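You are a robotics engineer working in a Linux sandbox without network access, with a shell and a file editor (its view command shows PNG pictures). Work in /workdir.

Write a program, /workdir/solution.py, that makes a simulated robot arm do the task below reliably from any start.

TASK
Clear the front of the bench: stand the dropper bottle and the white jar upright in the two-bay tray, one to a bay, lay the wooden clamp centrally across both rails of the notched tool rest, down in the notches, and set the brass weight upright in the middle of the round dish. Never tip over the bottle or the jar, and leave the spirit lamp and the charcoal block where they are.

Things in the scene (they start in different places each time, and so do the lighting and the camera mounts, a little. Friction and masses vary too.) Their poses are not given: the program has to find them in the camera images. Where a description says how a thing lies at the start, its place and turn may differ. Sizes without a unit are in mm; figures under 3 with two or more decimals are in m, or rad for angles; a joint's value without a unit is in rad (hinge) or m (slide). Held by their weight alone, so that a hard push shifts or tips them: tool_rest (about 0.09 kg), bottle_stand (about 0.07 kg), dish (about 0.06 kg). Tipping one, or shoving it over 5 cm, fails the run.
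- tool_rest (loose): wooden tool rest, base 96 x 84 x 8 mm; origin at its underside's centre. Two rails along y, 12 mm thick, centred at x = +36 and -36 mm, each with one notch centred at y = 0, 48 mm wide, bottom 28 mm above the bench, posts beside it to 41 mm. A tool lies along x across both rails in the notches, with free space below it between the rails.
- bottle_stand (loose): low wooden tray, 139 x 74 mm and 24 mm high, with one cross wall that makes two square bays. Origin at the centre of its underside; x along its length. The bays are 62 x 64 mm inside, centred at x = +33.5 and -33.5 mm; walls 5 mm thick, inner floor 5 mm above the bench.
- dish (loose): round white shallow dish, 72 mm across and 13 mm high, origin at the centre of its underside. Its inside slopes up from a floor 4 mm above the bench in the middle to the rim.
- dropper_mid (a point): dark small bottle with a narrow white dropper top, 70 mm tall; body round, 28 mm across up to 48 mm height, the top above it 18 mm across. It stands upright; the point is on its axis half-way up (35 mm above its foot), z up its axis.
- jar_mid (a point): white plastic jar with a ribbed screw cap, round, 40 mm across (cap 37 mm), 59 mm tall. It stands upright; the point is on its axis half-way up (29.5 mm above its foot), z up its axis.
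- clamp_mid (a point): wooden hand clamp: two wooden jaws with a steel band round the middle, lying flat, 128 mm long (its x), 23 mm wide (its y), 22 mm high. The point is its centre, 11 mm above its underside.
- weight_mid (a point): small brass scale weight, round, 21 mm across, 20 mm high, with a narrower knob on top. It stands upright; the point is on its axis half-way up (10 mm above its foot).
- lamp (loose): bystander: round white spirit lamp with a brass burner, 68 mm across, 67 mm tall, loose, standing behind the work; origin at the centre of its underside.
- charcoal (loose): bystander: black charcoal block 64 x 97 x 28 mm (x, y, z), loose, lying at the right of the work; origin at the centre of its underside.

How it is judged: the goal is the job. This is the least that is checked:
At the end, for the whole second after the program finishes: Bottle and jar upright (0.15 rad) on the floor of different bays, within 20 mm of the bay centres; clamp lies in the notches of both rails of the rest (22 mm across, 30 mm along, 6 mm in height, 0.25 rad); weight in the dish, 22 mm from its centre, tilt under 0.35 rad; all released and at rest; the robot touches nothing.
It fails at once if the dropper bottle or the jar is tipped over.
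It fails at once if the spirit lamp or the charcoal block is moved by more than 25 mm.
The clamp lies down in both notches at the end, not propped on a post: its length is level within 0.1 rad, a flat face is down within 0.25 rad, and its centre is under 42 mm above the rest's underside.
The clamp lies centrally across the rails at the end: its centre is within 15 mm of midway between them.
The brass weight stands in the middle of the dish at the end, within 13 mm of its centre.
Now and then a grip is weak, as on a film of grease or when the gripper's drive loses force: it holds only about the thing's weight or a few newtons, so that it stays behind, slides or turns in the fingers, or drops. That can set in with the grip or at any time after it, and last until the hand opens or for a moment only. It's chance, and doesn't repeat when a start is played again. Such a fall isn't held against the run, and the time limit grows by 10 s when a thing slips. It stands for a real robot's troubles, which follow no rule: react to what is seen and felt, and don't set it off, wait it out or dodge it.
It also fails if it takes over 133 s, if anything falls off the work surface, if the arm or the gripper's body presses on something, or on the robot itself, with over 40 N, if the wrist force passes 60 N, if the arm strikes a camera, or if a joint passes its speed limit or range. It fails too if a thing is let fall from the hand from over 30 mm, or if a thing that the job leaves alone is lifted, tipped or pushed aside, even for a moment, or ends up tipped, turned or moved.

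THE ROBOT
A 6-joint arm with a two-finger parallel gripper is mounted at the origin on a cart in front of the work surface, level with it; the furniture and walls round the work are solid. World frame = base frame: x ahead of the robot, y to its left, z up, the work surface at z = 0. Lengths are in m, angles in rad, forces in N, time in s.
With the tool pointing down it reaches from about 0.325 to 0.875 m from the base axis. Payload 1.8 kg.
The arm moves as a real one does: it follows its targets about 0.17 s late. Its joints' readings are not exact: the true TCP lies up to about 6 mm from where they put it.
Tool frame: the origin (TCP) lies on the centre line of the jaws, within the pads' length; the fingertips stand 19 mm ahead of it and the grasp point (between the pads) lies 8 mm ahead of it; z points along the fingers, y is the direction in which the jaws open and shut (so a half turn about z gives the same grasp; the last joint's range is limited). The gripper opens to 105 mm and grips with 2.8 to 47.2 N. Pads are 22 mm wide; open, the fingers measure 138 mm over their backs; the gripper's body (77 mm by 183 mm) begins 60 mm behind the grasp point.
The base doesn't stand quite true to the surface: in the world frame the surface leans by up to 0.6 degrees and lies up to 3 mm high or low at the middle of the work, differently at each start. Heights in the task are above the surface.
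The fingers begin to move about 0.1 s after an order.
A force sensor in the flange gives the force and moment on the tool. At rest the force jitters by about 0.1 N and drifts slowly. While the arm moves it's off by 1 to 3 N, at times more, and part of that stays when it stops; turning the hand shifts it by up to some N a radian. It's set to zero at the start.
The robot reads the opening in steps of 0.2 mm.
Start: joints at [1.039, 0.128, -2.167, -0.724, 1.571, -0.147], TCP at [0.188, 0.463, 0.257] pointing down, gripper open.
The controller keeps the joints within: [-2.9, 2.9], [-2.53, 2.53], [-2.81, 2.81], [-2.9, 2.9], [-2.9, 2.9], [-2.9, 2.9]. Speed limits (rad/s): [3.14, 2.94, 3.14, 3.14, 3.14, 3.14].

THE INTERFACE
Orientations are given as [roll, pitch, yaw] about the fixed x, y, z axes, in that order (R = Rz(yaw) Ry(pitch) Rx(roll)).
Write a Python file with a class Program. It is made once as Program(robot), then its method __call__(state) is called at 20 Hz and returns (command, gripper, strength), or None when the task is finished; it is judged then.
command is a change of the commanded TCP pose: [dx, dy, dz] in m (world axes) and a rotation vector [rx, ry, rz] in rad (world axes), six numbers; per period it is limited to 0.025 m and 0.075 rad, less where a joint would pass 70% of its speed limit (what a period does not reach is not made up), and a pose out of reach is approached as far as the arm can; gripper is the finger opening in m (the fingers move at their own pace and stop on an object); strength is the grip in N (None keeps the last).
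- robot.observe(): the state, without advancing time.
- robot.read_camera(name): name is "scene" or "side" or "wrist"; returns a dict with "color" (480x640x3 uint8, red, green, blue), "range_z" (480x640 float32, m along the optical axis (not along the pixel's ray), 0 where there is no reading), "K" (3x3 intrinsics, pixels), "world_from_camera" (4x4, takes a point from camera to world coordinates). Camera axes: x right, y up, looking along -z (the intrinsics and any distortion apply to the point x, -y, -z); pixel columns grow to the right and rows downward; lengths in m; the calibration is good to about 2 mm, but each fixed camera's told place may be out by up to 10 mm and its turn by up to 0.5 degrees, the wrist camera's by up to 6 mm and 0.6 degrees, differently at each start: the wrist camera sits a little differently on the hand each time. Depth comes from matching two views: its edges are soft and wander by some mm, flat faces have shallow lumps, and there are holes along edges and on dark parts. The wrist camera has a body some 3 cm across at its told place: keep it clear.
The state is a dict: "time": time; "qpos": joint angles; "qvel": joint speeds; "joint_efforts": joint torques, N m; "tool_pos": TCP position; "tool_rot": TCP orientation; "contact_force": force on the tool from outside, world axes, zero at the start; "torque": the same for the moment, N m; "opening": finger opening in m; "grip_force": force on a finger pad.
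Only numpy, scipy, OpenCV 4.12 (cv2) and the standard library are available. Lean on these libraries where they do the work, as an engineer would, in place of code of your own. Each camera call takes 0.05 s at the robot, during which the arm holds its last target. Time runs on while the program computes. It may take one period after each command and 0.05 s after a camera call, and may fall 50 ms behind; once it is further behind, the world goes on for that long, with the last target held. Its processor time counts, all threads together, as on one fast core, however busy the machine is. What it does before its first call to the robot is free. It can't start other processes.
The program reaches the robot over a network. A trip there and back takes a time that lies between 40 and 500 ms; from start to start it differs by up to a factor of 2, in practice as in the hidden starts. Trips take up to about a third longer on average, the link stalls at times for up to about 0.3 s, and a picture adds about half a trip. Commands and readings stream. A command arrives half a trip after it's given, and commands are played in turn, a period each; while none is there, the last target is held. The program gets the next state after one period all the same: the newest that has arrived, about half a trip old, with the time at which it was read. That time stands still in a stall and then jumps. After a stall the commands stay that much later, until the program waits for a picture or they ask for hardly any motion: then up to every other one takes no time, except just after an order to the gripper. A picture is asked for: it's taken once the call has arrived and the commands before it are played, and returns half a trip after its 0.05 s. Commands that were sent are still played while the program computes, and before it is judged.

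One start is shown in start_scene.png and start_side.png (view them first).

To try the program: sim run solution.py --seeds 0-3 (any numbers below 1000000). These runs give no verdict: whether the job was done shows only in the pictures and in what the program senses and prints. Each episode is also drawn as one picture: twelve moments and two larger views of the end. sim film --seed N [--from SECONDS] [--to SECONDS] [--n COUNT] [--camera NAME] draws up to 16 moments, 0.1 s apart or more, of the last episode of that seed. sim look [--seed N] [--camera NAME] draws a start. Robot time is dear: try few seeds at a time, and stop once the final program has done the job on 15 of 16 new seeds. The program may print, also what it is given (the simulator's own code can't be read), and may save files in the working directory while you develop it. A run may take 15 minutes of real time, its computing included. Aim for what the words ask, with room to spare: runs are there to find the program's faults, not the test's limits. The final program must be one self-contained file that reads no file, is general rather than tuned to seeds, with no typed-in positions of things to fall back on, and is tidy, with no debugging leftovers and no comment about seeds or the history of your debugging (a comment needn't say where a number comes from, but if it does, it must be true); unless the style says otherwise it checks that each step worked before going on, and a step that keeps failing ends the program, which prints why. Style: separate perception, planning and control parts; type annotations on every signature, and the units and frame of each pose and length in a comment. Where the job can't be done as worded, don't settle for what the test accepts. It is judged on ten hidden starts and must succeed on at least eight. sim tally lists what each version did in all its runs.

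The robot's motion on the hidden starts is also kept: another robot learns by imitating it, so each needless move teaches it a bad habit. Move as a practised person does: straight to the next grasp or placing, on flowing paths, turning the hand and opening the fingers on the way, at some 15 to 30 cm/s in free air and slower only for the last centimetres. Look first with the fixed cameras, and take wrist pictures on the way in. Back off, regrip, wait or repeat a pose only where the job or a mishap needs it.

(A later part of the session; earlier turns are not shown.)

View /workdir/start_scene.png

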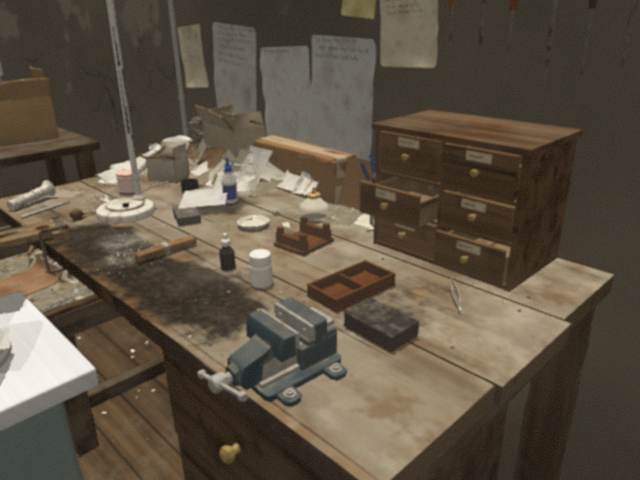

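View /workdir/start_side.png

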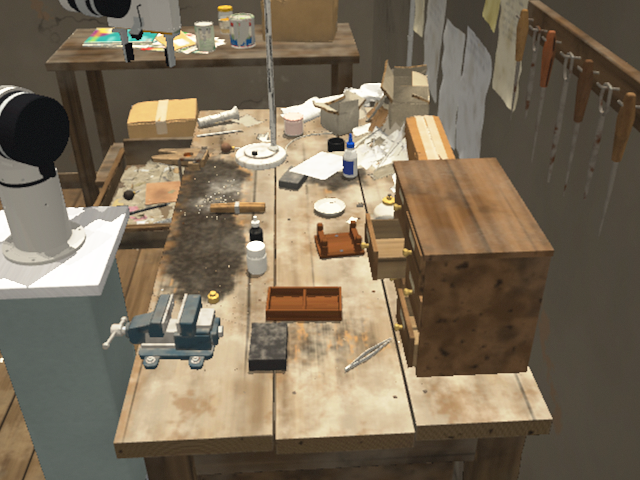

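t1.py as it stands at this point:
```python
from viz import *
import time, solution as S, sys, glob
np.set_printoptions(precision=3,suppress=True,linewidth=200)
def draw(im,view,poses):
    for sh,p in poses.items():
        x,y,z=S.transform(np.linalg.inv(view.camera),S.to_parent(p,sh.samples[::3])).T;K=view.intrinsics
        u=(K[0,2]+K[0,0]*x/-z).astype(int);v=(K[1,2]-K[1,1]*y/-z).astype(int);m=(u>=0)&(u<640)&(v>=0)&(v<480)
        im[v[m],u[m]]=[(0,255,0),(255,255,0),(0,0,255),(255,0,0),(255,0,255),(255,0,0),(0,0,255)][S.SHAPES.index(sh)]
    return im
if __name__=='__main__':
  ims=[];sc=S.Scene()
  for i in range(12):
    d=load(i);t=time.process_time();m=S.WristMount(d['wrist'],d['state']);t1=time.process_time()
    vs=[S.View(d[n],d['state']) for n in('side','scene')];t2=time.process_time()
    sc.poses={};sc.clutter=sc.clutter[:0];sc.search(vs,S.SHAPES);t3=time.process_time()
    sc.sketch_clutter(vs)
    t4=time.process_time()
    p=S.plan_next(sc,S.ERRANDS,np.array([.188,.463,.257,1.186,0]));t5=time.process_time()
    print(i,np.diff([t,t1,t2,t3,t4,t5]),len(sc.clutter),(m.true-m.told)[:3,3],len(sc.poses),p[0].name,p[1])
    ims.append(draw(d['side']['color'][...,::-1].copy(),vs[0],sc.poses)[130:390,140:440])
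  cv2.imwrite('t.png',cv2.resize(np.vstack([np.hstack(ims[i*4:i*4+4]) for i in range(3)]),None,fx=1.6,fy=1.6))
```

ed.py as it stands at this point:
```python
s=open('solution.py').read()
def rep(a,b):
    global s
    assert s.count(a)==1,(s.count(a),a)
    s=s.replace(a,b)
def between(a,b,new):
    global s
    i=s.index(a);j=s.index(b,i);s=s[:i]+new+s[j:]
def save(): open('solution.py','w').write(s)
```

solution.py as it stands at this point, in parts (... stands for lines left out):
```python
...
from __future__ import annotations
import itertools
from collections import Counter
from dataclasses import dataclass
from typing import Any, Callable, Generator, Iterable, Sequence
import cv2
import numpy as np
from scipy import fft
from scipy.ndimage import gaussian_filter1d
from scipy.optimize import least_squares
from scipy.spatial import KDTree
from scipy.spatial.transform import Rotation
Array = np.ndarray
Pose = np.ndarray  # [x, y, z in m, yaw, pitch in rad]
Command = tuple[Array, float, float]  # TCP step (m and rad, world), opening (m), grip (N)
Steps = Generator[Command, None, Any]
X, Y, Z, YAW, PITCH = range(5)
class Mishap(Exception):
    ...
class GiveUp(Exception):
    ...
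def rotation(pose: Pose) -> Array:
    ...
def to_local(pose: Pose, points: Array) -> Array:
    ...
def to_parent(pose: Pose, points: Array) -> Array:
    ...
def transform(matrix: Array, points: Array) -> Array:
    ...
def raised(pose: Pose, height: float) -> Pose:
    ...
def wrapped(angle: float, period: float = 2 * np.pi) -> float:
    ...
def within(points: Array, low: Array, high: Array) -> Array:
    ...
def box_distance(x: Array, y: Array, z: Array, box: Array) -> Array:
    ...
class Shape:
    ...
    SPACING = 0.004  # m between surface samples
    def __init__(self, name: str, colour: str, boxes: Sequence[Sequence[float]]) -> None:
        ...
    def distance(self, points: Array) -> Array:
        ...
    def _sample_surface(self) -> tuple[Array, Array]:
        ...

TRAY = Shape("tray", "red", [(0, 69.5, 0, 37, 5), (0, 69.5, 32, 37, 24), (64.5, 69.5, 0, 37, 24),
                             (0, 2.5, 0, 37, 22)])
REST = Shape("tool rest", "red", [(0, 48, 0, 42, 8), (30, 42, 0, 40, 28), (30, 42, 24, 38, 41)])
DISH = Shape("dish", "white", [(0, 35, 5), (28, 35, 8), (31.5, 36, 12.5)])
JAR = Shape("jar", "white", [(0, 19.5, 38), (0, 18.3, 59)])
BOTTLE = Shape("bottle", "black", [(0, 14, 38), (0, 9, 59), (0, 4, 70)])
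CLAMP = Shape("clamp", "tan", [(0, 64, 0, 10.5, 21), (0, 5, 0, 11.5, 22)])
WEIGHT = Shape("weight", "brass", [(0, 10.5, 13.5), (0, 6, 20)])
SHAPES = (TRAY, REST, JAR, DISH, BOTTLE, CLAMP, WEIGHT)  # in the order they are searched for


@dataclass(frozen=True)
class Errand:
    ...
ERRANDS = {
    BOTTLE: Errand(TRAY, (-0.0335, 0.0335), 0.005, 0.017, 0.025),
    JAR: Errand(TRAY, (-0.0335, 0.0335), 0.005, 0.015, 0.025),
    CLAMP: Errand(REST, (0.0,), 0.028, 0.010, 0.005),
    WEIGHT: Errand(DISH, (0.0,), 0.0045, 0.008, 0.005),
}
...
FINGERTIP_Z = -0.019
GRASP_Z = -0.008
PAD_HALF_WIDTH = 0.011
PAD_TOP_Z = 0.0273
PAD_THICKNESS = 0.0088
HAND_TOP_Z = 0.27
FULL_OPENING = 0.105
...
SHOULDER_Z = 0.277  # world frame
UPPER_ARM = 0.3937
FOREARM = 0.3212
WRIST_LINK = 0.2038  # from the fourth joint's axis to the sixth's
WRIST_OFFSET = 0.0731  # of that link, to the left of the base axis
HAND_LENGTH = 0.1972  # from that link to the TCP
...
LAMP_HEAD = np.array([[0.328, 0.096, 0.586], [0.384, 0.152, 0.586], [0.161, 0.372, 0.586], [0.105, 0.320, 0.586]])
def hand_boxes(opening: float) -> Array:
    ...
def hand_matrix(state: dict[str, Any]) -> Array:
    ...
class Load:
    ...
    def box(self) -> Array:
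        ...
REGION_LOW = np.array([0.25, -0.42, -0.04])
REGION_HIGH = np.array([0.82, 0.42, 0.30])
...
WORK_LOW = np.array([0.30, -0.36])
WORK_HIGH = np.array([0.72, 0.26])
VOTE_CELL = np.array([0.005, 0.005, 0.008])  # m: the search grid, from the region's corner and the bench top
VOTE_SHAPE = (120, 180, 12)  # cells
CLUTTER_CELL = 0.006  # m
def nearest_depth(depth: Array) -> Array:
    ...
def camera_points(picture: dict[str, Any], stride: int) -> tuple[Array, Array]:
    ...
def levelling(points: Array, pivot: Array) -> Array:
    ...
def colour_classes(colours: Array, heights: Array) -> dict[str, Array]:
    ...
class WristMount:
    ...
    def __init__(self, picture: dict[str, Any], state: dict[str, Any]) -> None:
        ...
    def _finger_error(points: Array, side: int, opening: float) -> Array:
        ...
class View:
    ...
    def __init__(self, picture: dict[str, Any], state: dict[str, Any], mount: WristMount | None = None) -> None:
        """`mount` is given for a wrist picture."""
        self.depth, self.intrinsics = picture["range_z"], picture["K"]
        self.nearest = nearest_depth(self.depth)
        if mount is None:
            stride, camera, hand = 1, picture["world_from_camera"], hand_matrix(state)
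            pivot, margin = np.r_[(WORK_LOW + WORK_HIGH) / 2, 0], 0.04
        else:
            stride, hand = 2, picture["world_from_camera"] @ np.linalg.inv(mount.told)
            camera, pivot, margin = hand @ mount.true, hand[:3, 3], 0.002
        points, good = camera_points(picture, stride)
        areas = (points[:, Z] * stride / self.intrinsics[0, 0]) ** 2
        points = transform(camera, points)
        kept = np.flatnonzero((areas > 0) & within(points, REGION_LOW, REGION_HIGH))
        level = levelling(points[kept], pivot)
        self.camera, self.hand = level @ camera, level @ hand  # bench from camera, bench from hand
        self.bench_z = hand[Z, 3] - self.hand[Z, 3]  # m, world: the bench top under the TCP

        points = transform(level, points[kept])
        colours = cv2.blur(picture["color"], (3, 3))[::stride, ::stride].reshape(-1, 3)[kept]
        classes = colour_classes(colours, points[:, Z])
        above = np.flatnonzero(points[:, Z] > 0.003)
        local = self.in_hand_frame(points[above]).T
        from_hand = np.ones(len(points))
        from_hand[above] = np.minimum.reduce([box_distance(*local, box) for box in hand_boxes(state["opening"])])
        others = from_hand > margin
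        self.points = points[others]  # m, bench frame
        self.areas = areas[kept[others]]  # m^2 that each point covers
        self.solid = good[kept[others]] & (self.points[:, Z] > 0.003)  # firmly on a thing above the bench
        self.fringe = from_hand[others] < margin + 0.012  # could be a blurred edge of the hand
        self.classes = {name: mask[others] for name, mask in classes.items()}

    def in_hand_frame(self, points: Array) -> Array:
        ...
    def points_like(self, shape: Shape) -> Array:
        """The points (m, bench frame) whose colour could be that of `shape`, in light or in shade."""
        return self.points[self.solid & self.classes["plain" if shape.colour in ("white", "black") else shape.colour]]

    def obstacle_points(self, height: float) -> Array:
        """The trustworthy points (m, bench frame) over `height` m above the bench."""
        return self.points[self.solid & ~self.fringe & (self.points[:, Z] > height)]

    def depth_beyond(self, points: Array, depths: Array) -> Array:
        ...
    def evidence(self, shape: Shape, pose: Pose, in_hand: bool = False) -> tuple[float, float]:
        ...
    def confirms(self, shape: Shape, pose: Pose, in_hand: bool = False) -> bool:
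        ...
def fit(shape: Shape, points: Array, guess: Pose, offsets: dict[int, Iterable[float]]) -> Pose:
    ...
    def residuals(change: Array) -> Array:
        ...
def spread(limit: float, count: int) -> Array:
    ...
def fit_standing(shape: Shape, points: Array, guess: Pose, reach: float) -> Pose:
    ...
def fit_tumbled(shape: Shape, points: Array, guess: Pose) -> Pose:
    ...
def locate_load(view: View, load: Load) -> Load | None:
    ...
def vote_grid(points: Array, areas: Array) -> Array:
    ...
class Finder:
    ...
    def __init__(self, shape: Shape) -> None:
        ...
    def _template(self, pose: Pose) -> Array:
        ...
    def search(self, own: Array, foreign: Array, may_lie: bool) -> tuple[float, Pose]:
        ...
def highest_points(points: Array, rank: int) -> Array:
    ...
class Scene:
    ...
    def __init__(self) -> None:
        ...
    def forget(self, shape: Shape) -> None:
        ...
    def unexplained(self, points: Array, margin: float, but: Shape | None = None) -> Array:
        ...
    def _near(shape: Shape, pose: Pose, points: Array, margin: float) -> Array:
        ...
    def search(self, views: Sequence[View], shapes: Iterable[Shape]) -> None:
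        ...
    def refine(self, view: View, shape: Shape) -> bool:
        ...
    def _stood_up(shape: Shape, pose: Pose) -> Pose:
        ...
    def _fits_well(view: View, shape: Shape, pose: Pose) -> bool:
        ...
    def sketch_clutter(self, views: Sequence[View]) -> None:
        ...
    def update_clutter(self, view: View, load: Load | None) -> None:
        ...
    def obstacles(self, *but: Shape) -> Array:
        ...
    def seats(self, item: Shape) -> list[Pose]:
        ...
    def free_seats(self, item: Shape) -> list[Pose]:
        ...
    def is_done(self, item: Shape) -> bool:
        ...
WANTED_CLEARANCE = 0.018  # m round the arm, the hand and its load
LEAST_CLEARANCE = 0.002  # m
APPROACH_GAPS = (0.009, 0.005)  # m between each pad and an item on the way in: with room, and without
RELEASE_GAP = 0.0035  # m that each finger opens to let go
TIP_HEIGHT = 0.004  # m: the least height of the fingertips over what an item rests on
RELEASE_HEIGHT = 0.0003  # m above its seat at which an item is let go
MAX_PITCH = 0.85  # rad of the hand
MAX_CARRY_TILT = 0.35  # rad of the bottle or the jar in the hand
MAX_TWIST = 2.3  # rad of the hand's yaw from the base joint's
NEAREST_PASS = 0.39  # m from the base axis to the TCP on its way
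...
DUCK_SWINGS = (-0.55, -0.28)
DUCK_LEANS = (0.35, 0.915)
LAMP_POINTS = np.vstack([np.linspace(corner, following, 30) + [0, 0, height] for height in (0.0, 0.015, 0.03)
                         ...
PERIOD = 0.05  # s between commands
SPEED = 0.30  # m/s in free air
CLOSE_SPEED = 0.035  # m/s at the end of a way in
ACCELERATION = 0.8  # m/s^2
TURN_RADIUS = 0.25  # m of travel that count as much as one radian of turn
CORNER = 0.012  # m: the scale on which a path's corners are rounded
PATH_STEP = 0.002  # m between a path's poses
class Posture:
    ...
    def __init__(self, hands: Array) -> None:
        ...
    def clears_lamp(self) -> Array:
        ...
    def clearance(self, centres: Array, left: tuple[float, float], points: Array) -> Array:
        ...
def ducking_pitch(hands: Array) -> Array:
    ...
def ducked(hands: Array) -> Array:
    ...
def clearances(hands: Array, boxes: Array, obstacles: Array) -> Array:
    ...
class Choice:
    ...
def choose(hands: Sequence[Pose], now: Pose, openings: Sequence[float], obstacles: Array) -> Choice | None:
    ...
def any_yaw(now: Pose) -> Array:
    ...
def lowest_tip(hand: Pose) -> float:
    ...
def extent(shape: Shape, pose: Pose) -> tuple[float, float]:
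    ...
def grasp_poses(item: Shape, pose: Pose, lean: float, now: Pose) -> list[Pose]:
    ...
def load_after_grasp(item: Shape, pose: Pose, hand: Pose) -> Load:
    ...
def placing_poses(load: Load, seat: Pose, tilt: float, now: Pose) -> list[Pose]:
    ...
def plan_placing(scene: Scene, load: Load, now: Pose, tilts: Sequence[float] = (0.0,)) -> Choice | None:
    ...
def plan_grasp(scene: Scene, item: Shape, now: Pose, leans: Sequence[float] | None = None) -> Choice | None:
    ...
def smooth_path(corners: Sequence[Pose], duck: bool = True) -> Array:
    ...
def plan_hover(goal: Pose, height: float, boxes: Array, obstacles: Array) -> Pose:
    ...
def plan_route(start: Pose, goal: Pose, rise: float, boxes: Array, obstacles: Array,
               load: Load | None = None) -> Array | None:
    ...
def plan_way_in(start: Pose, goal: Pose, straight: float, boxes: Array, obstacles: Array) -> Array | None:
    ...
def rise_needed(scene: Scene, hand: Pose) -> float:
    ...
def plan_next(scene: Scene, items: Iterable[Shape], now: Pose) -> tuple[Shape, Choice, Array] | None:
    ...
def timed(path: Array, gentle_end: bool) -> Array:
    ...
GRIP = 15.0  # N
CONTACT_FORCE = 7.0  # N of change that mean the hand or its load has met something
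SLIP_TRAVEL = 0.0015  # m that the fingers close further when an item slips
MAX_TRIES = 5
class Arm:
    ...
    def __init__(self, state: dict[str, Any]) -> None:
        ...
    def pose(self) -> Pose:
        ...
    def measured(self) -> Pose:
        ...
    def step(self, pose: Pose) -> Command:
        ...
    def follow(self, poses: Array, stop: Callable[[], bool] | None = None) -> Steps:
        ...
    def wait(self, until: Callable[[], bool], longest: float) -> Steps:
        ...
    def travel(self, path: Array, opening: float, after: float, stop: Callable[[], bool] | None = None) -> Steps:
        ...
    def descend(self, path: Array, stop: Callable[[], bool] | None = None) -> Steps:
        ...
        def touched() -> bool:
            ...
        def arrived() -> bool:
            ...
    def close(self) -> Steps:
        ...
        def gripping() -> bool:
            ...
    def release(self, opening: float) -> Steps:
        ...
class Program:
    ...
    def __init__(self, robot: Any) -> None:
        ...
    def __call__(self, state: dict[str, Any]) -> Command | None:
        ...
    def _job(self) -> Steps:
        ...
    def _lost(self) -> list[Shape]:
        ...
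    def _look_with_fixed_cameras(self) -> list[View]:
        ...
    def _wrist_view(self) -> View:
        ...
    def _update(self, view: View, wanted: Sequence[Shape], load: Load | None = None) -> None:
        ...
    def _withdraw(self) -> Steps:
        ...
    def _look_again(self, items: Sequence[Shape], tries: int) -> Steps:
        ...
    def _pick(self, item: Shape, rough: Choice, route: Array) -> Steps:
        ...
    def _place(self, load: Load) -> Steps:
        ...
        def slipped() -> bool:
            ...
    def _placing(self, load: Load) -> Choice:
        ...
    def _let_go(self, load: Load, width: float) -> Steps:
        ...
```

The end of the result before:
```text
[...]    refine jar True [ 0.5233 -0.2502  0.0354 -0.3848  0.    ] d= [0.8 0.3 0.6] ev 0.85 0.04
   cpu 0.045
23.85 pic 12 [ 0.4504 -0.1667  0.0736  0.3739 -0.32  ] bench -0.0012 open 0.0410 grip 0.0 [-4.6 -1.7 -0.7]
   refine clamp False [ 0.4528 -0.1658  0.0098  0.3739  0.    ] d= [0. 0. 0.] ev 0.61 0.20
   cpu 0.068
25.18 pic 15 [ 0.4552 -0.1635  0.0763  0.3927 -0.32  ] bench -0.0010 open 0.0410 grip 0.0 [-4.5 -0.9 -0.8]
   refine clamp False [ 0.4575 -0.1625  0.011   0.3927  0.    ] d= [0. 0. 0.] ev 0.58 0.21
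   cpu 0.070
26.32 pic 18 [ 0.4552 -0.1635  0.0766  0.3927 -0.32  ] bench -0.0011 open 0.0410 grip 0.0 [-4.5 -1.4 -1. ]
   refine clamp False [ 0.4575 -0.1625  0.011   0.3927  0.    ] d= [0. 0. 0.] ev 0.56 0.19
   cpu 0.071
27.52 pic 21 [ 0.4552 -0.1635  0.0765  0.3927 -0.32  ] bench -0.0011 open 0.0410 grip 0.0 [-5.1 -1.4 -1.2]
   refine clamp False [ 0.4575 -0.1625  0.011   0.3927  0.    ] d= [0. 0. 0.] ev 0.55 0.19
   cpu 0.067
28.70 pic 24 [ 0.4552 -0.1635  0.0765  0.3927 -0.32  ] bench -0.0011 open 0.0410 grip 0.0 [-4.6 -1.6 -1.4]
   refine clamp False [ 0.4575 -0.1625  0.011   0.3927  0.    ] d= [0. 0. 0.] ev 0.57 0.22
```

```bash
cd /workdir; cat > a8.py <<'E'
from t1 import *
from solution import *
ims=[]
for f,k,g in((sorted(glob.glob('runs/*.pkl'))[0],6,[.4575,.0375,.011,2.88,0]),(sorted(glob.glob('runs/*.pkl'))[1],12,[.4528,-.1658,.011,.374,0]),(sorted(glob.glob('runs/*.pkl'))[1],3,[.4528,-.1658,.011,.374,0])):
    L=pickle.load(open(f,'rb'));pics=L['pics'];m=WristMount(pics[0][1],pics[0][2]);v=View(pics[k][1],pics[k][2],m)
    P=v.points_like(CLAMP);g=np.array(g);P=P[Scene._near(CLAMP,g,P,.03)];p=fit_standing(CLAMP,P,g,.018);print(p,v.evidence(CLAMP,p),len(P))
    Q=to_local(p,v.points[v.points[:,2]>0.003]);Q=Q[(abs(Q[:,0])<.08)&(abs(Q[:,1])<.025)];Q2=to_local(p,P)
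    im=np.zeros((480,1280,3),np.uint8);im[::40]=70;im[:,::80]=70
    for R,o in((Q,120),(Q2,360)):
      col=cv2.applyColorMap(((R[:,2]+.011)/0.025*255).clip(0,255).astype(np.uint8)[:,None],cv2.COLORMAP_TURBO)[:,0]
      for q,c in zip(R,col): cv2.circle(im,(int(640+q[0]*8000),int(o-q[1]*8000)),3,c.tolist(),-1)
    ims.append(np.hstack([draw(pics[k][1]['color'][...,::-1].copy(),v,{CLAMP:p}),im]))
cv2.imwrite('t.png',np.vstack(ims))
E
python3 a8.py
```

View /workdir/t.png

View /workdir/pics/film_23_0.png

```text
[0.459 0.033 0.01  3.029 0.   ] (0.5989583333333334, 0.18229166666666666) 1288
[ 0.459 -0.165  0.01   0.397  0.   ] (0.6354166666666666, 0.22916666666666666) 916
[ 0.453 -0.166  0.01   0.374  0.   ] (0.3020833333333333, 0.06770833333333333) 874
```

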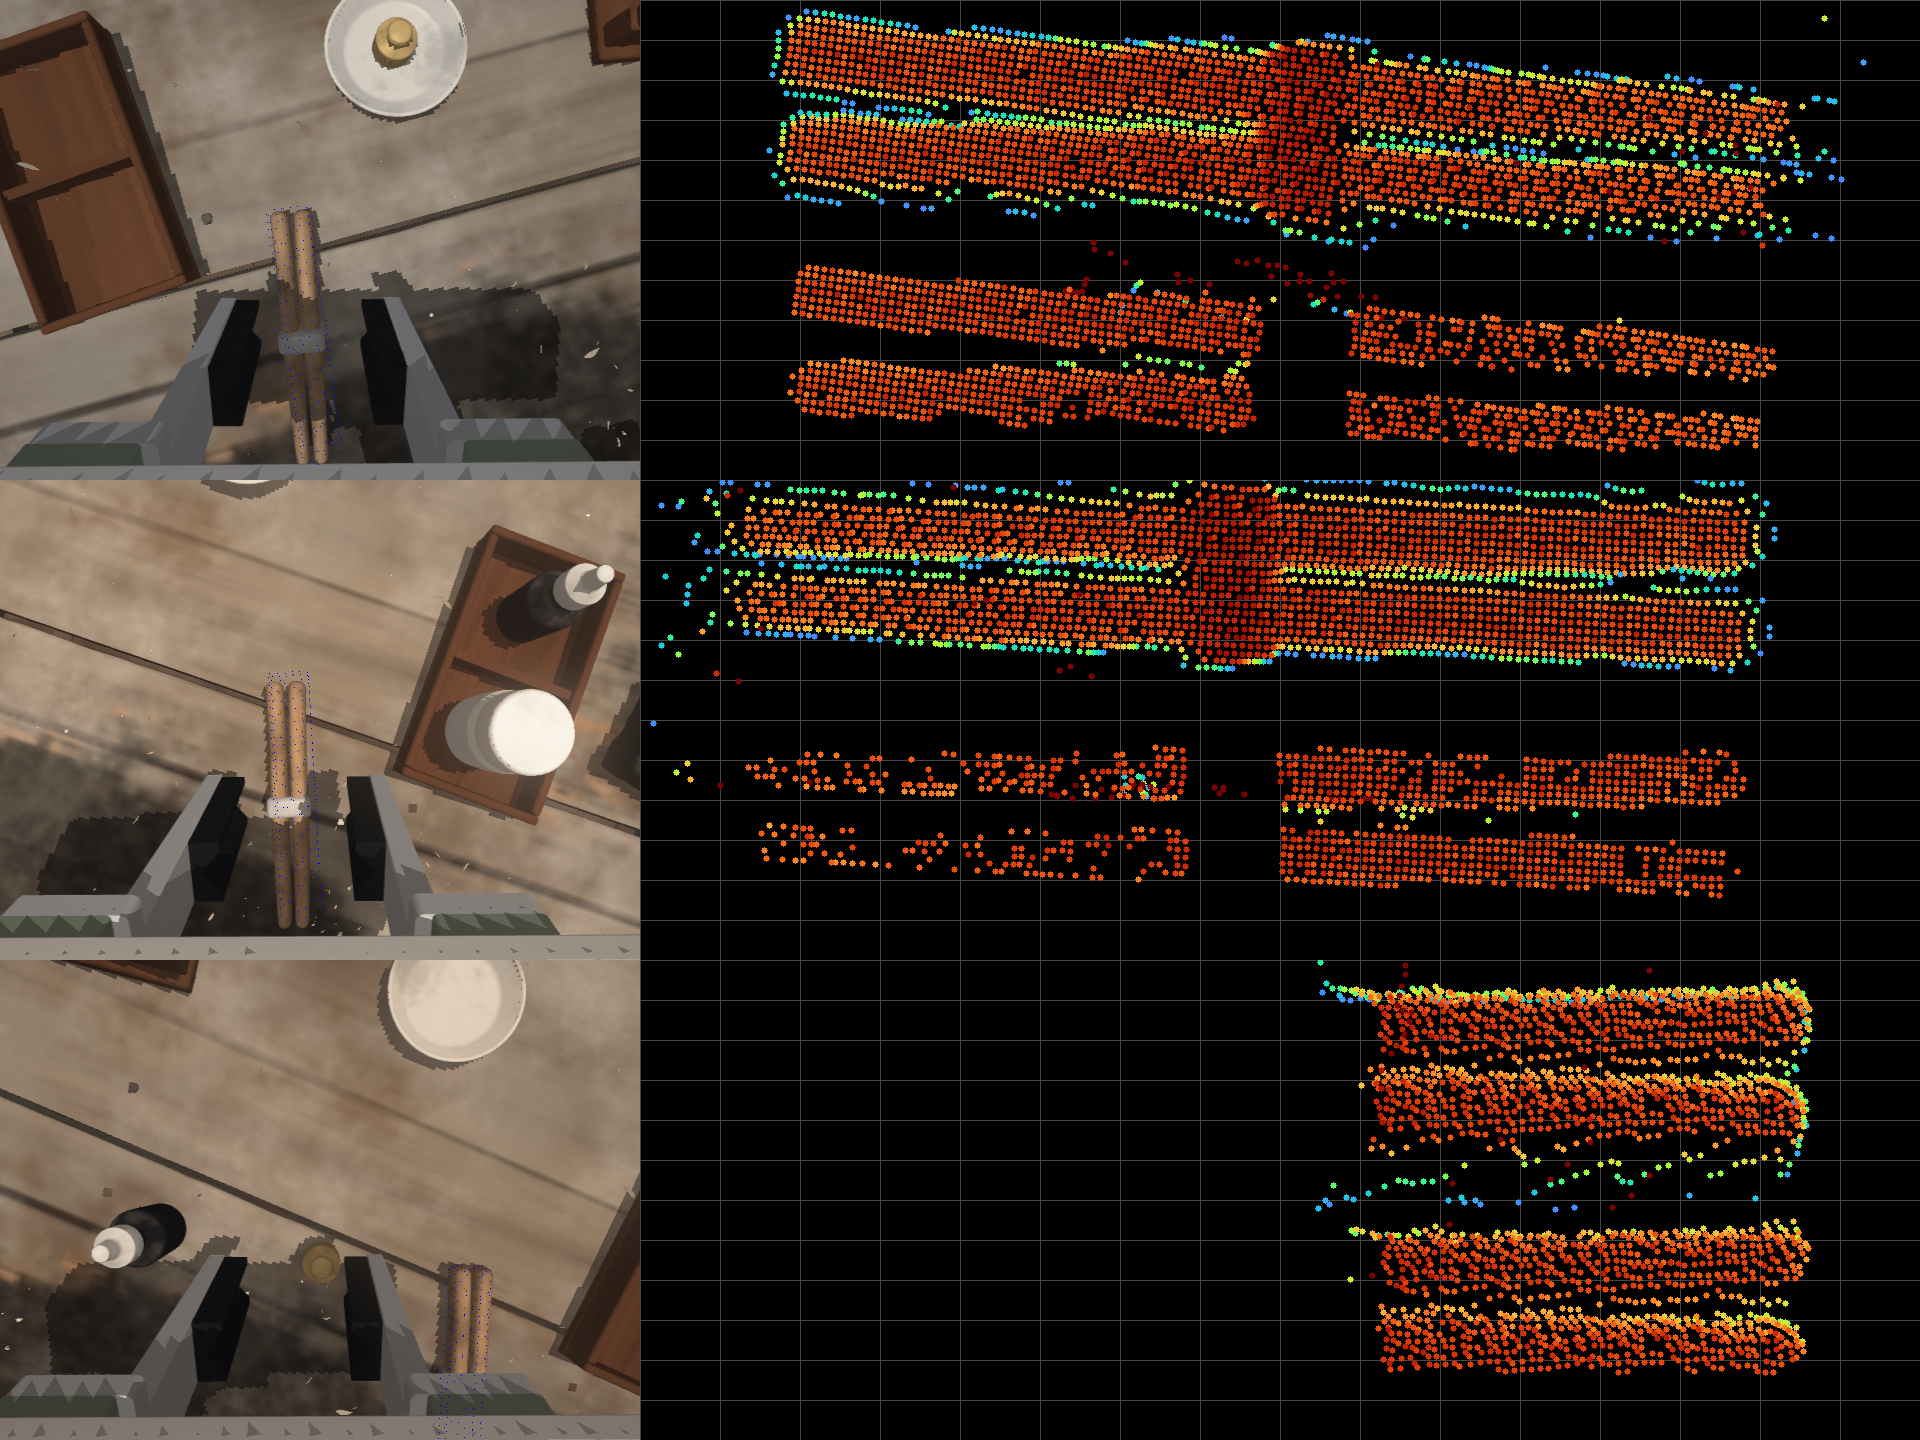

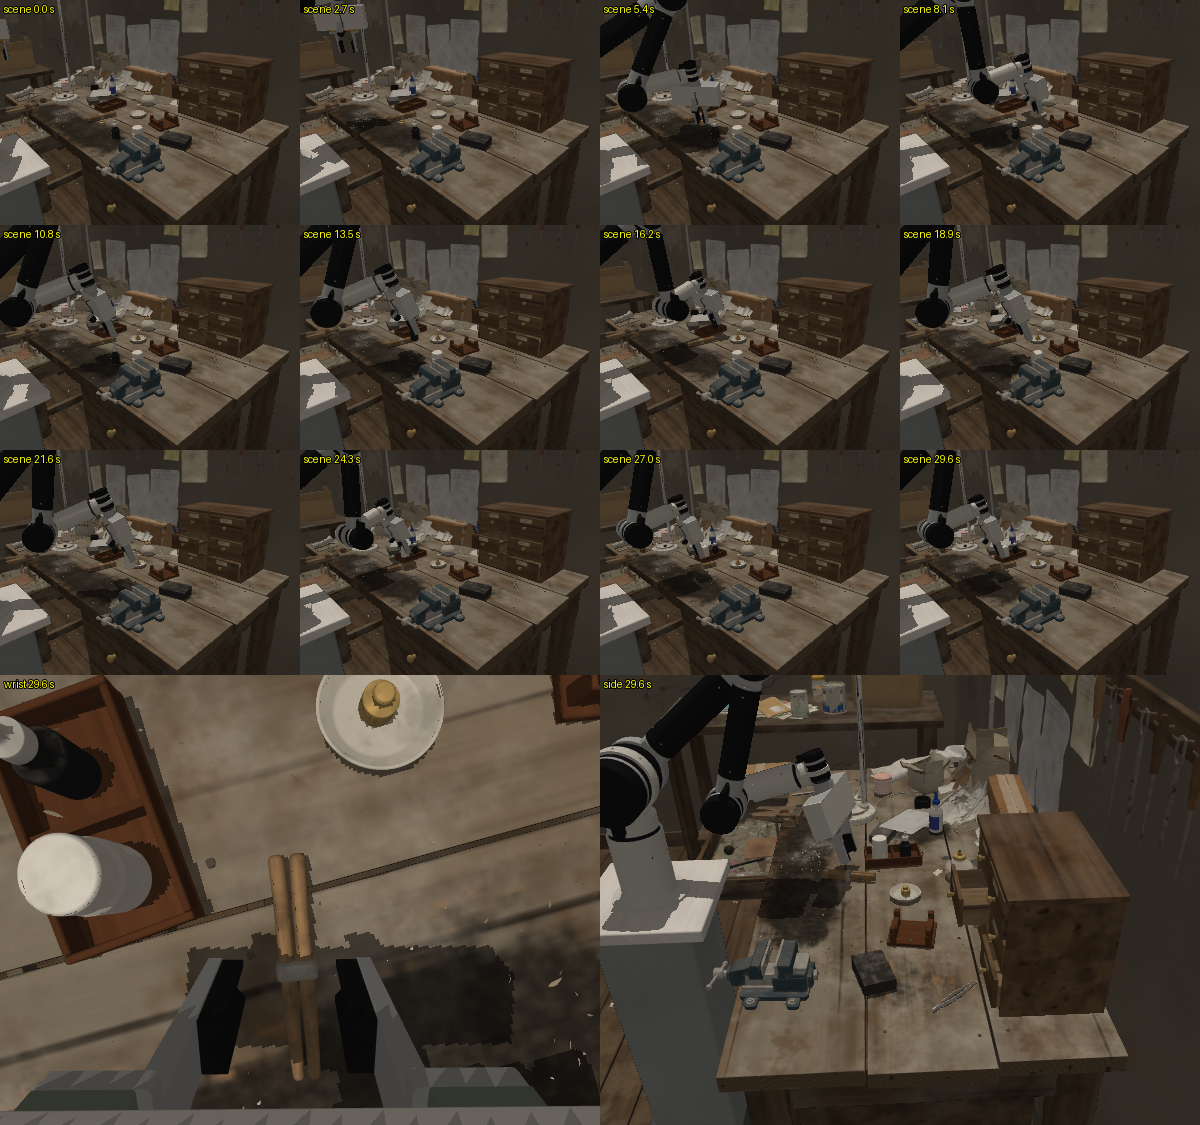

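```bash
cd /workdir; cat > p10.py <<'E'
from ed import *
rep("[(0, 64, 0, 10.5, 21), (0, 5, 0, 11.5, 22)]","[(0, 63.5, 1.8, 9.5, 20.5), (0, 5, 0, 11.5, 22)]")
rep('''        return self.points[self.solid & self.classes["plain" if shape.colour in ("white", "black") else shape.colour]]''','''        colour = "plain" if shape.colour in ("white", "black") else shape.colour
        return self.points[self.classes[colour] & (self.points[:, Z] > 0.003)]''')
between("        self.solid =","        self.classes = {",'''        self.solid = good[kept[others]] & (from_hand[others] > margin + 0.012)  # not on a blurred edge
''')
rep("self.solid & ~self.fringe &","self.solid &")
save()
E
python3 p10.py; cat > a9.py <<'E'
from t1 import *
from solution import *
rng=np.random.default_rng(0);N={s.name:s for s in SHAPES}
for f in sorted(glob.glob('runs/*.pkl')):
    L=pickle.load(open(f,'rb'));pics=L['pics'];m=WristMount(pics[0][1],pics[0][2]);out={}
    for k,poses in L['scenes']:
        v=View(pics[k][1],pics[k][2],m)
        for n,g in poses.items():
            sh=N[n]
            if v.evidence(sh,g)[0]<0.2: continue
            R=[]
            for i in range(4):
                g2=g+np.r_[rng.uniform(-.012,.012,2),0,rng.uniform(-.1,.1),0]
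                P=v.points_like(sh);P=P[Scene._near(sh,g2,P,.03)]
                if len(P)>30:R.append(fit_standing(sh,P,g2,.018))
            if R:
                R=np.array(R);out.setdefault(n,[]).append('  %2d %s sd %s ev %.2f %.2f'%(k,(R.mean(0)[:4]*1000).round(1),(R.std(0)[:4]*1000).round(1)[:3 if sh.round else 4],*v.evidence(sh,R[0])))
    for n,l in out.items(): print(n);print('\n'.join(l))
    for s,p,o,b in L['ticks']:
        if 7.6<s['time']<8.9 and 0: print('%.2f'%s['time'],(s['tool_pos']-p[:3]).round(4),o,s['opening'],s['contact_force'].round(1))
L=pickle.load(open(sorted(glob.glob('runs/*.pkl'))[0],'rb'))
for s,p,o,b in L['ticks']:
    if 6.9<s['time']<8.4: print('%.2f'%s['time'],p[2].round(4),(s['tool_pos']-p[:3]).round(4),'%.3f %.4f'%(o,s['opening']),s['contact_force'].round(1))
E
python3 a9.py
```

```text
dish
   3 [587.4 -48.6   6.2 -25. ] sd [0.1 0.1 0. ] ev 0.92 0.01
   4 [586.7 -49.7   6.2 -32.6] sd [0.  0.1 0. ] ev 0.52 0.00
   5 [586.7 -49.3   6.2  51.9] sd [0.1 0.1 0. ] ev 0.53 0.00
   6 [588.7 -49.4   6.2 -18.7] sd [0. 0. 0.] ev 0.76 0.00
   7 [587.  -48.    6.2  -2.8] sd [0.2 0.  0. ] ev 0.75 0.00
   8 [589.  -50.2   6.2   3.6] sd [0. 0. 0.] ev 0.71 0.00
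  10 [587.3 -48.6   6.2  68.2] sd [0.  0.1 0. ] ev 0.82 0.01
  12 [588.3 -48.8   6.2  -6.8] sd [0.1 0.3 0. ] ev 0.78 0.03
  13 [588.4 -50.5   6.2  33.4] sd [0. 0. 0.] ev 0.40 0.00
  14 [588.  -48.6   6.2 -24.6] sd [0.2 0.1 0. ] ev 0.80 0.00
  17 [589.1 -49.3   6.2 -18.5] sd [0.2 0.1 0. ] ev 0.50 0.00
  20 [589.4 -49.1   6.2   9.3] sd [0. 0. 0.] ev 0.47 0.00
clamp
   3 [ 457.    35.5   10.6 2975.4] sd [0.4 0.1 0.  0.3] ev 0.75 0.03
   6 [ 457.8   35.1   10.3 2969.8] sd [0.  0.  0.  0.3] ev 0.78 0.02
  10 [ 457.4   35.2   10.4 2972.3] sd [1.3 0.2 0.  0.7] ev 0.67 0.10
  14 [ 457.8   35.    10.5 2969.2] sd [0.4 0.1 0.  1.6] ev 0.67 0.04
  17 [ 457.5   35.7   10.4 2961.3] sd [ 0.2  0.6  0.1 17.7] ev 0.72 0.04
  20 [ 457.5   35.    10.5 2977.6] sd [2.  0.3 0.  0.9] ev 0.71 0.10
weight
   3 [422.7 -18.3  10.1   4.7] sd [0. 0. 0.] ev 0.94 0.00
   5 [ 587.9  -48.7   17.2 -102.4] sd [0. 0. 0.] ev 0.75 0.00
   6 [ 589.1  -48.6   17.1 -142.3] sd [0. 0. 0.] ev 0.88 0.00
   7 [ 588.6  -47.5   17.1 -109.5] sd [0. 0. 0.] ev 0.88 0.00
   8 [589.3 -49.5  17.2 -88.6] sd [0. 0. 0.] ev 0.91 0.00
  10 [ 589.4  -48.6   17.3 -134.7] sd [0. 0. 0.] ev 0.83 0.00
  12 [ 589.5  -49.1   16.9 -163. ] sd [0. 0. 0.] ev 0.88 0.00
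  13 [ 589.5  -48.7   17.7 -121.1] sd [0. 0. 0.] ev 0.33 0.00
  14 [ 589.6  -48.6   17.2 -116.4] sd [0. 0. 0.] ev 0.86 0.00
  17 [ 589.6  -48.2   17.4 -138. ] sd [0. 0. 0.] ev 0.72 0.00
  20 [ 589.2  -48.1   16.8 -113.1] sd [0. 0. 0.] ev 0.55 0.00
tool rest
   4 [ 595.  -201.6   20.5 2977.4] sd [0. 0. 0. 0.] ev 0.60 0.01
   5 [ 596.2 -194.6   20.5 2976.9] sd [  3.4   4.7   0.  129.4] ev 0.31 0.09
   7 [ 595.1 -200.5   20.5 2974.6] sd [0.  0.  0.  0.1] ev 0.31 0.00
  11 [ 594.9 -199.6   20.5 2977.7] sd [0.  0.  0.  0.3] ev 0.69 0.02
tray
   6 [564.5 123.4  12.   92.3] sd [0. 0. 0. 0.] ev 0.72 0.00
   8 [564.7 121.9  12.   85.9] sd [ 0.1  0.7  0.  16.8] ev 0.37 0.01
   9 [564.8 122.7  12.   86.5] sd [0.  0.1 0.  1. ] ev 0.35 0.00
  10 [564.7 122.3  12.  117. ] sd [ 0.2  1.1  0.  22.9] ev 0.70 0.00
  12 [564.9 123.2  12.   87.6] sd [0.  0.  0.  0.5] ev 0.44 0.00
  13 [564.8 123.1  12.   93.3] sd [0.  0.1 0.  0.6] ev 0.51 0.00
  14 [564.5 122.1  12.  130.5] sd [ 0.1  0.8  0.  20.6] ev 0.45 0.02
  17 [564.5 123.5  12.   89.8] sd [0.1 0.  0.  0. ] ev 0.41 0.00
  20 [563.7 122.7  12.   76.6] sd [ 2.   1.1  0.  21.4] ev 0.44 0.00
jar
   7 [ 430.5 -236.    29.8   46.7] sd [0. 0. 0.] ev 0.80 0.01
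  11 [ 429.8 -236.9   29.6    6.1] sd [0.  0.1 0. ] ev 0.71 0.05
  13 [ 532.8  121.4   35.4 -136.7] sd [0.  0.1 0. ] ev 0.76 0.06
  14 [532.5 121.6  35.3 -85.4] sd [0.  0.1 0. ] ev 0.84 0.03
  17 [ 532.4  121.6   35.4 -135.3] sd [0.1 0.  0. ] ev 0.88 0.02
  20 [ 532.5  121.5   35.3 -173.7] sd [0. 0. 0.] ev 0.86 0.02
bottle
   7 [ 395.9 -153.    34.2  -30.2] sd [0. 0. 0.] ev 0.64 0.00
   9 [596.8 128.3  40.3 -20.2] sd [0.  0.1 0.1] ev 0.52 0.00
  10 [596.1 129.2  40.3 -24.1] sd [0.  0.  0.1] ev 0.82 0.00
  12 [596.6 128.8  40.3  -2.9] sd [0. 0. 0.] ev 0.52 0.03
  13 [596.3 128.9  40.2  19.3] sd [0.  0.1 0. ] ev 0.64 0.00
  14 [596.1 129.1  40.1  -3. ] sd [0. 0. 0.] ev 0.78 0.00
  17 [596.1 129.3  40.5 -47.2] sd [0.  0.1 0.2] ev 0.68 0.00
  20 [596.2 129.2  40.5 -23.3] sd [0.  0.  0.1] ev 0.78 0.00
dish
   3 [643.6 -72.    6.2 -45.3] sd [0.1 0.1 0. ] ev 0.77 0.00
   4 [641.7 -72.6   6.2  29. ] sd [0. 0. 0.] ev 0.49 0.00
   5 [641.5 -72.4   6.2   4.6] sd [0.1 0.1 0. ] ev 0.53 0.00
   6 [643.8 -72.3   6.2  33.6] sd [0.1 0.1 0. ] ev 0.76 0.00
   7 [642.1 -70.8   6.2 -22.3] sd [0. 0. 0.] ev 0.51 0.00
bottle
   3 [462.5  25.2  35.1  -1.3] sd [0.  0.1 0. ] ev 0.67 0.00
   6 [463.   24.7  34.8  18. ] sd [0.  0.1 0.1] ev 0.61 0.00
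   8 [ 590.6 -252.5   40.5 -135.7] sd [0.  0.1 0.1] ev 0.58 0.00
  10 [ 591.7 -252.4   40.3 -104.6] sd [0. 0. 0.] ev 0.64 0.00
  11 [ 591.  -252.4   40.4  -98.5] sd [0.1 0.  0. ] ev 0.64 0.00
  12 [ 591.8 -251.7   40.4 -157.3] sd [0.  0.  0.1] ev 0.86 0.00
  15 [ 591.8 -251.7   40.5 -130.3] sd [0.  0.1 0.1] ev 0.84 0.01
  18 [ 591.9 -251.9   40.5 -123. ] sd [0.  0.1 0. ] ev 0.88 0.00
  21 [ 591.9 -251.8   40.4 -109.3] sd [0.  0.1 0.1] ev 0.87 0.00
  24 [ 591.7 -251.9   40.3 -186.1] sd [0.  0.1 0.1] ev 0.86 0.00
clamp
   3 [ 454.1 -164.    10.6  372.7] sd [0.  0.1 0.  1.2] ev 0.41 0.00
   6 [ 454.9 -164.2   10.6  371.7] sd [ 0.3  1.2  0.1 32.1] ev 0.59 0.00
   9 [ 455.5 -164.5   10.5  398.3] sd [ 0.3  1.4  0.  35.8] ev 0.42 0.08
  10 [ 453.9 -165.2   10.4  389.6] sd [ 1.3  1.8  0.  43.1] ev 0.28 0.12
  12 [ 454.5 -163.3   10.4  368. ] sd [0.7 0.3 0.  0.6] ev 0.66 0.08
  15 [ 454.2 -163.3   10.3  373.7] sd [0.  0.1 0.  0.7] ev 0.74 0.10
  18 [ 453.9 -163.3   10.4  375.2] sd [0.2 0.1 0.  0. ] ev 0.68 0.10
  21 [ 454.  -163.6   10.5  377.6] sd [0.7 0.3 0.  0.1] ev 0.69 0.11
  24 [ 453.8 -163.5   10.4  372.4] sd [ 0.9  0.7  0.  15.3] ev 0.67 0.09
weight
   3 [482.2 -65.1  10.3  20.8] sd [0. 0. 0.] ev 0.81 0.00
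   5 [ 642.7  -72.2   17.3 -132.8] sd [0. 0. 0.] ev 0.75 0.00
   6 [ 645.6  -72.3   17.5 -141.2] sd [0. 0. 0.] ev 0.86 0.00
   7 [ 643.2  -71.1   17.1 -122.7] sd [0. 0. 0.] ev 0.60 0.00
tray
   4 [ 555.9 -247.2   12.   -95.4] sd [ 2.6  0.3  0.  37.8] ev 0.15 0.02
   7 [ 555.7 -251.7   12.   -25.6] sd [0.  0.1 0.  1.8] ev 0.44 0.00
   8 [ 554.9 -252.4   12.   -13.7] sd [ 0.2  1.5  0.  23.5] ev 0.36 0.00
   9 [ 556.8 -251.    12.   -25. ] sd [0.1 0.1 0.  0.5] ev 0.55 0.00
  10 [ 556.2 -251.3   12.   -22.6] sd [0.  0.1 0.  1.3] ev 0.62 0.00
  11 [ 555.2 -251.    12.   -29.9] sd [0.  0.  0.  0.8] ev 0.47 0.00
  12 [ 556.4 -250.4   12.   -13.4] sd [ 0.1  1.1  0.  20.3] ev 0.55 0.00
  15 [ 556.3 -250.3   12.   -12.6] sd [ 0.2  1.1  0.  19.8] ev 0.54 0.00
  18 [ 556.3 -249.5   12.     2.2] sd [ 0.1  1.4  0.  24.5] ev 0.53 0.00
  21 [ 554.3 -250.3   12.   -12.6] sd [ 2.3  1.2  0.  18.8] ev 0.43 0.04
  24 [ 556.4 -250.2   12.   -11.1] sd [ 0.1  1.2  0.  20.8] ev 0.42 0.04
tool rest
   4 [627.9 107.3  20.5 169.9] sd [0.  0.  0.  0.2] ev 0.28 0.00
   6 [629.5 108.1  20.5 175.2] sd [0.  0.  0.  0.1] ev 0.81 0.01
jar
   9 [ 414.9 -240.2   29.8   -8.3] sd [0. 0. 0.] ev 0.84 0.03
  11 [ 523.3 -250.3   35.4 -391.7] sd [0. 0. 0.] ev 0.86 0.04
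  12 [ 523.9 -249.5   35.3 -382.4] sd [0. 0. 0.] ev 0.83 0.01
  15 [ 523.8 -249.4   35.3 -389.1] sd [0.1 0.  0. ] ev 0.85 0.04
  18 [ 523.9 -249.4   35.3 -354.2] sd [0.1 0.  0. ] ev 0.88 0.05
  21 [ 523.7 -249.6   35.3 -410.2] sd [0. 0. 0.] ev 0.86 0.05
  24 [ 523.7 -249.6   35.3 -375.2] sd [0. 0. 0.] ev 0.85 0.04
6.95 0.071 [-0.001  0.002  0.007] 0.000 0.0185 [ 5.8 -6.7  2.4]
7.00 0.0669 [0.    0.003 0.011] 0.000 0.0185 [ 5.8 -6.4  2. ]
7.05 0.0615 [0.    0.004 0.015] 0.000 0.0185 [ 6.  -7.2  2.1]
7.10 0.056 [0.001 0.005 0.021] 0.000 0.0185 [ 5.8 -6.5  2.1]
7.14 0.0514 [0.001 0.006 0.025] 0.000 0.0185 [ 5.9 -6.7  2.6]
7.21 0.0476 [0.001 0.007 0.027] 0.000 0.0185 [ 5.7 -6.7  2.5]
7.26 0.0443 [0.001 0.007 0.028] 0.000 0.0185 [ 5.8 -6.6  2.3]
7.30 0.0415 [0.001 0.007 0.028] 0.000 0.0185 [ 6.  -7.1  2.2]
7.34 0.039 [0.001 0.007 0.026] 0.000 0.0185 [ 6.8 -7.3  2. ]
7.40 0.0369 [0.001 0.007 0.022] 0.000 0.0185 [ 6.  -6.7  2.4]
7.45 0.0352 [0.001 0.007 0.02 ] 0.000 0.0185 [ 6.2 -6.   1.5]
7.49 0.034 [0.    0.006 0.018] 0.000 0.0185 [ 6.1 -6.2  2. ]
7.54 0.0332 [0.001 0.005 0.015] 0.000 0.0185 [ 6.5 -5.9  1.3]
7.60 0.0324 [0.001 0.004 0.013] 0.000 0.0185 [ 6.3 -6.8  1.1]
7.65 0.0324 [0.001 0.003 0.01 ] 0.000 0.0185 [ 6.  -7.2  1.4]
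7.68 0.0324 [0.001 0.002 0.009] 0.000 0.0185 [ 5.7 -6.9  1.5]
7.75 0.0324 [0.    0.002 0.006] 0.028 0.0185 [ 5.9 -6.7  1.2]
7.80 0.0324 [0.    0.001 0.004] 0.028 0.0185 [ 6.6 -6.4  1.2]
7.85 0.0324 [0.    0.001 0.003] 0.028 0.0185 [ 6.4 -6.9  1.3]
7.91 0.0324 [0.    0.001 0.002] 0.028 0.0185 [ 4.2 -6.5  9.2]
7.95 0.0338 [0.001 0.001 0.001] 0.028 0.0185 [ 4.3 -6.4  9.1]
8.34 0.0362 [ 0.     0.001 -0.003] 0.028 0.0279 [ 6.  -6.8  2.4]
8.38 0.0409 [ 0.     0.001 -0.008] 0.028 0.0279 [ 6.3 -6.9  1.5]
```

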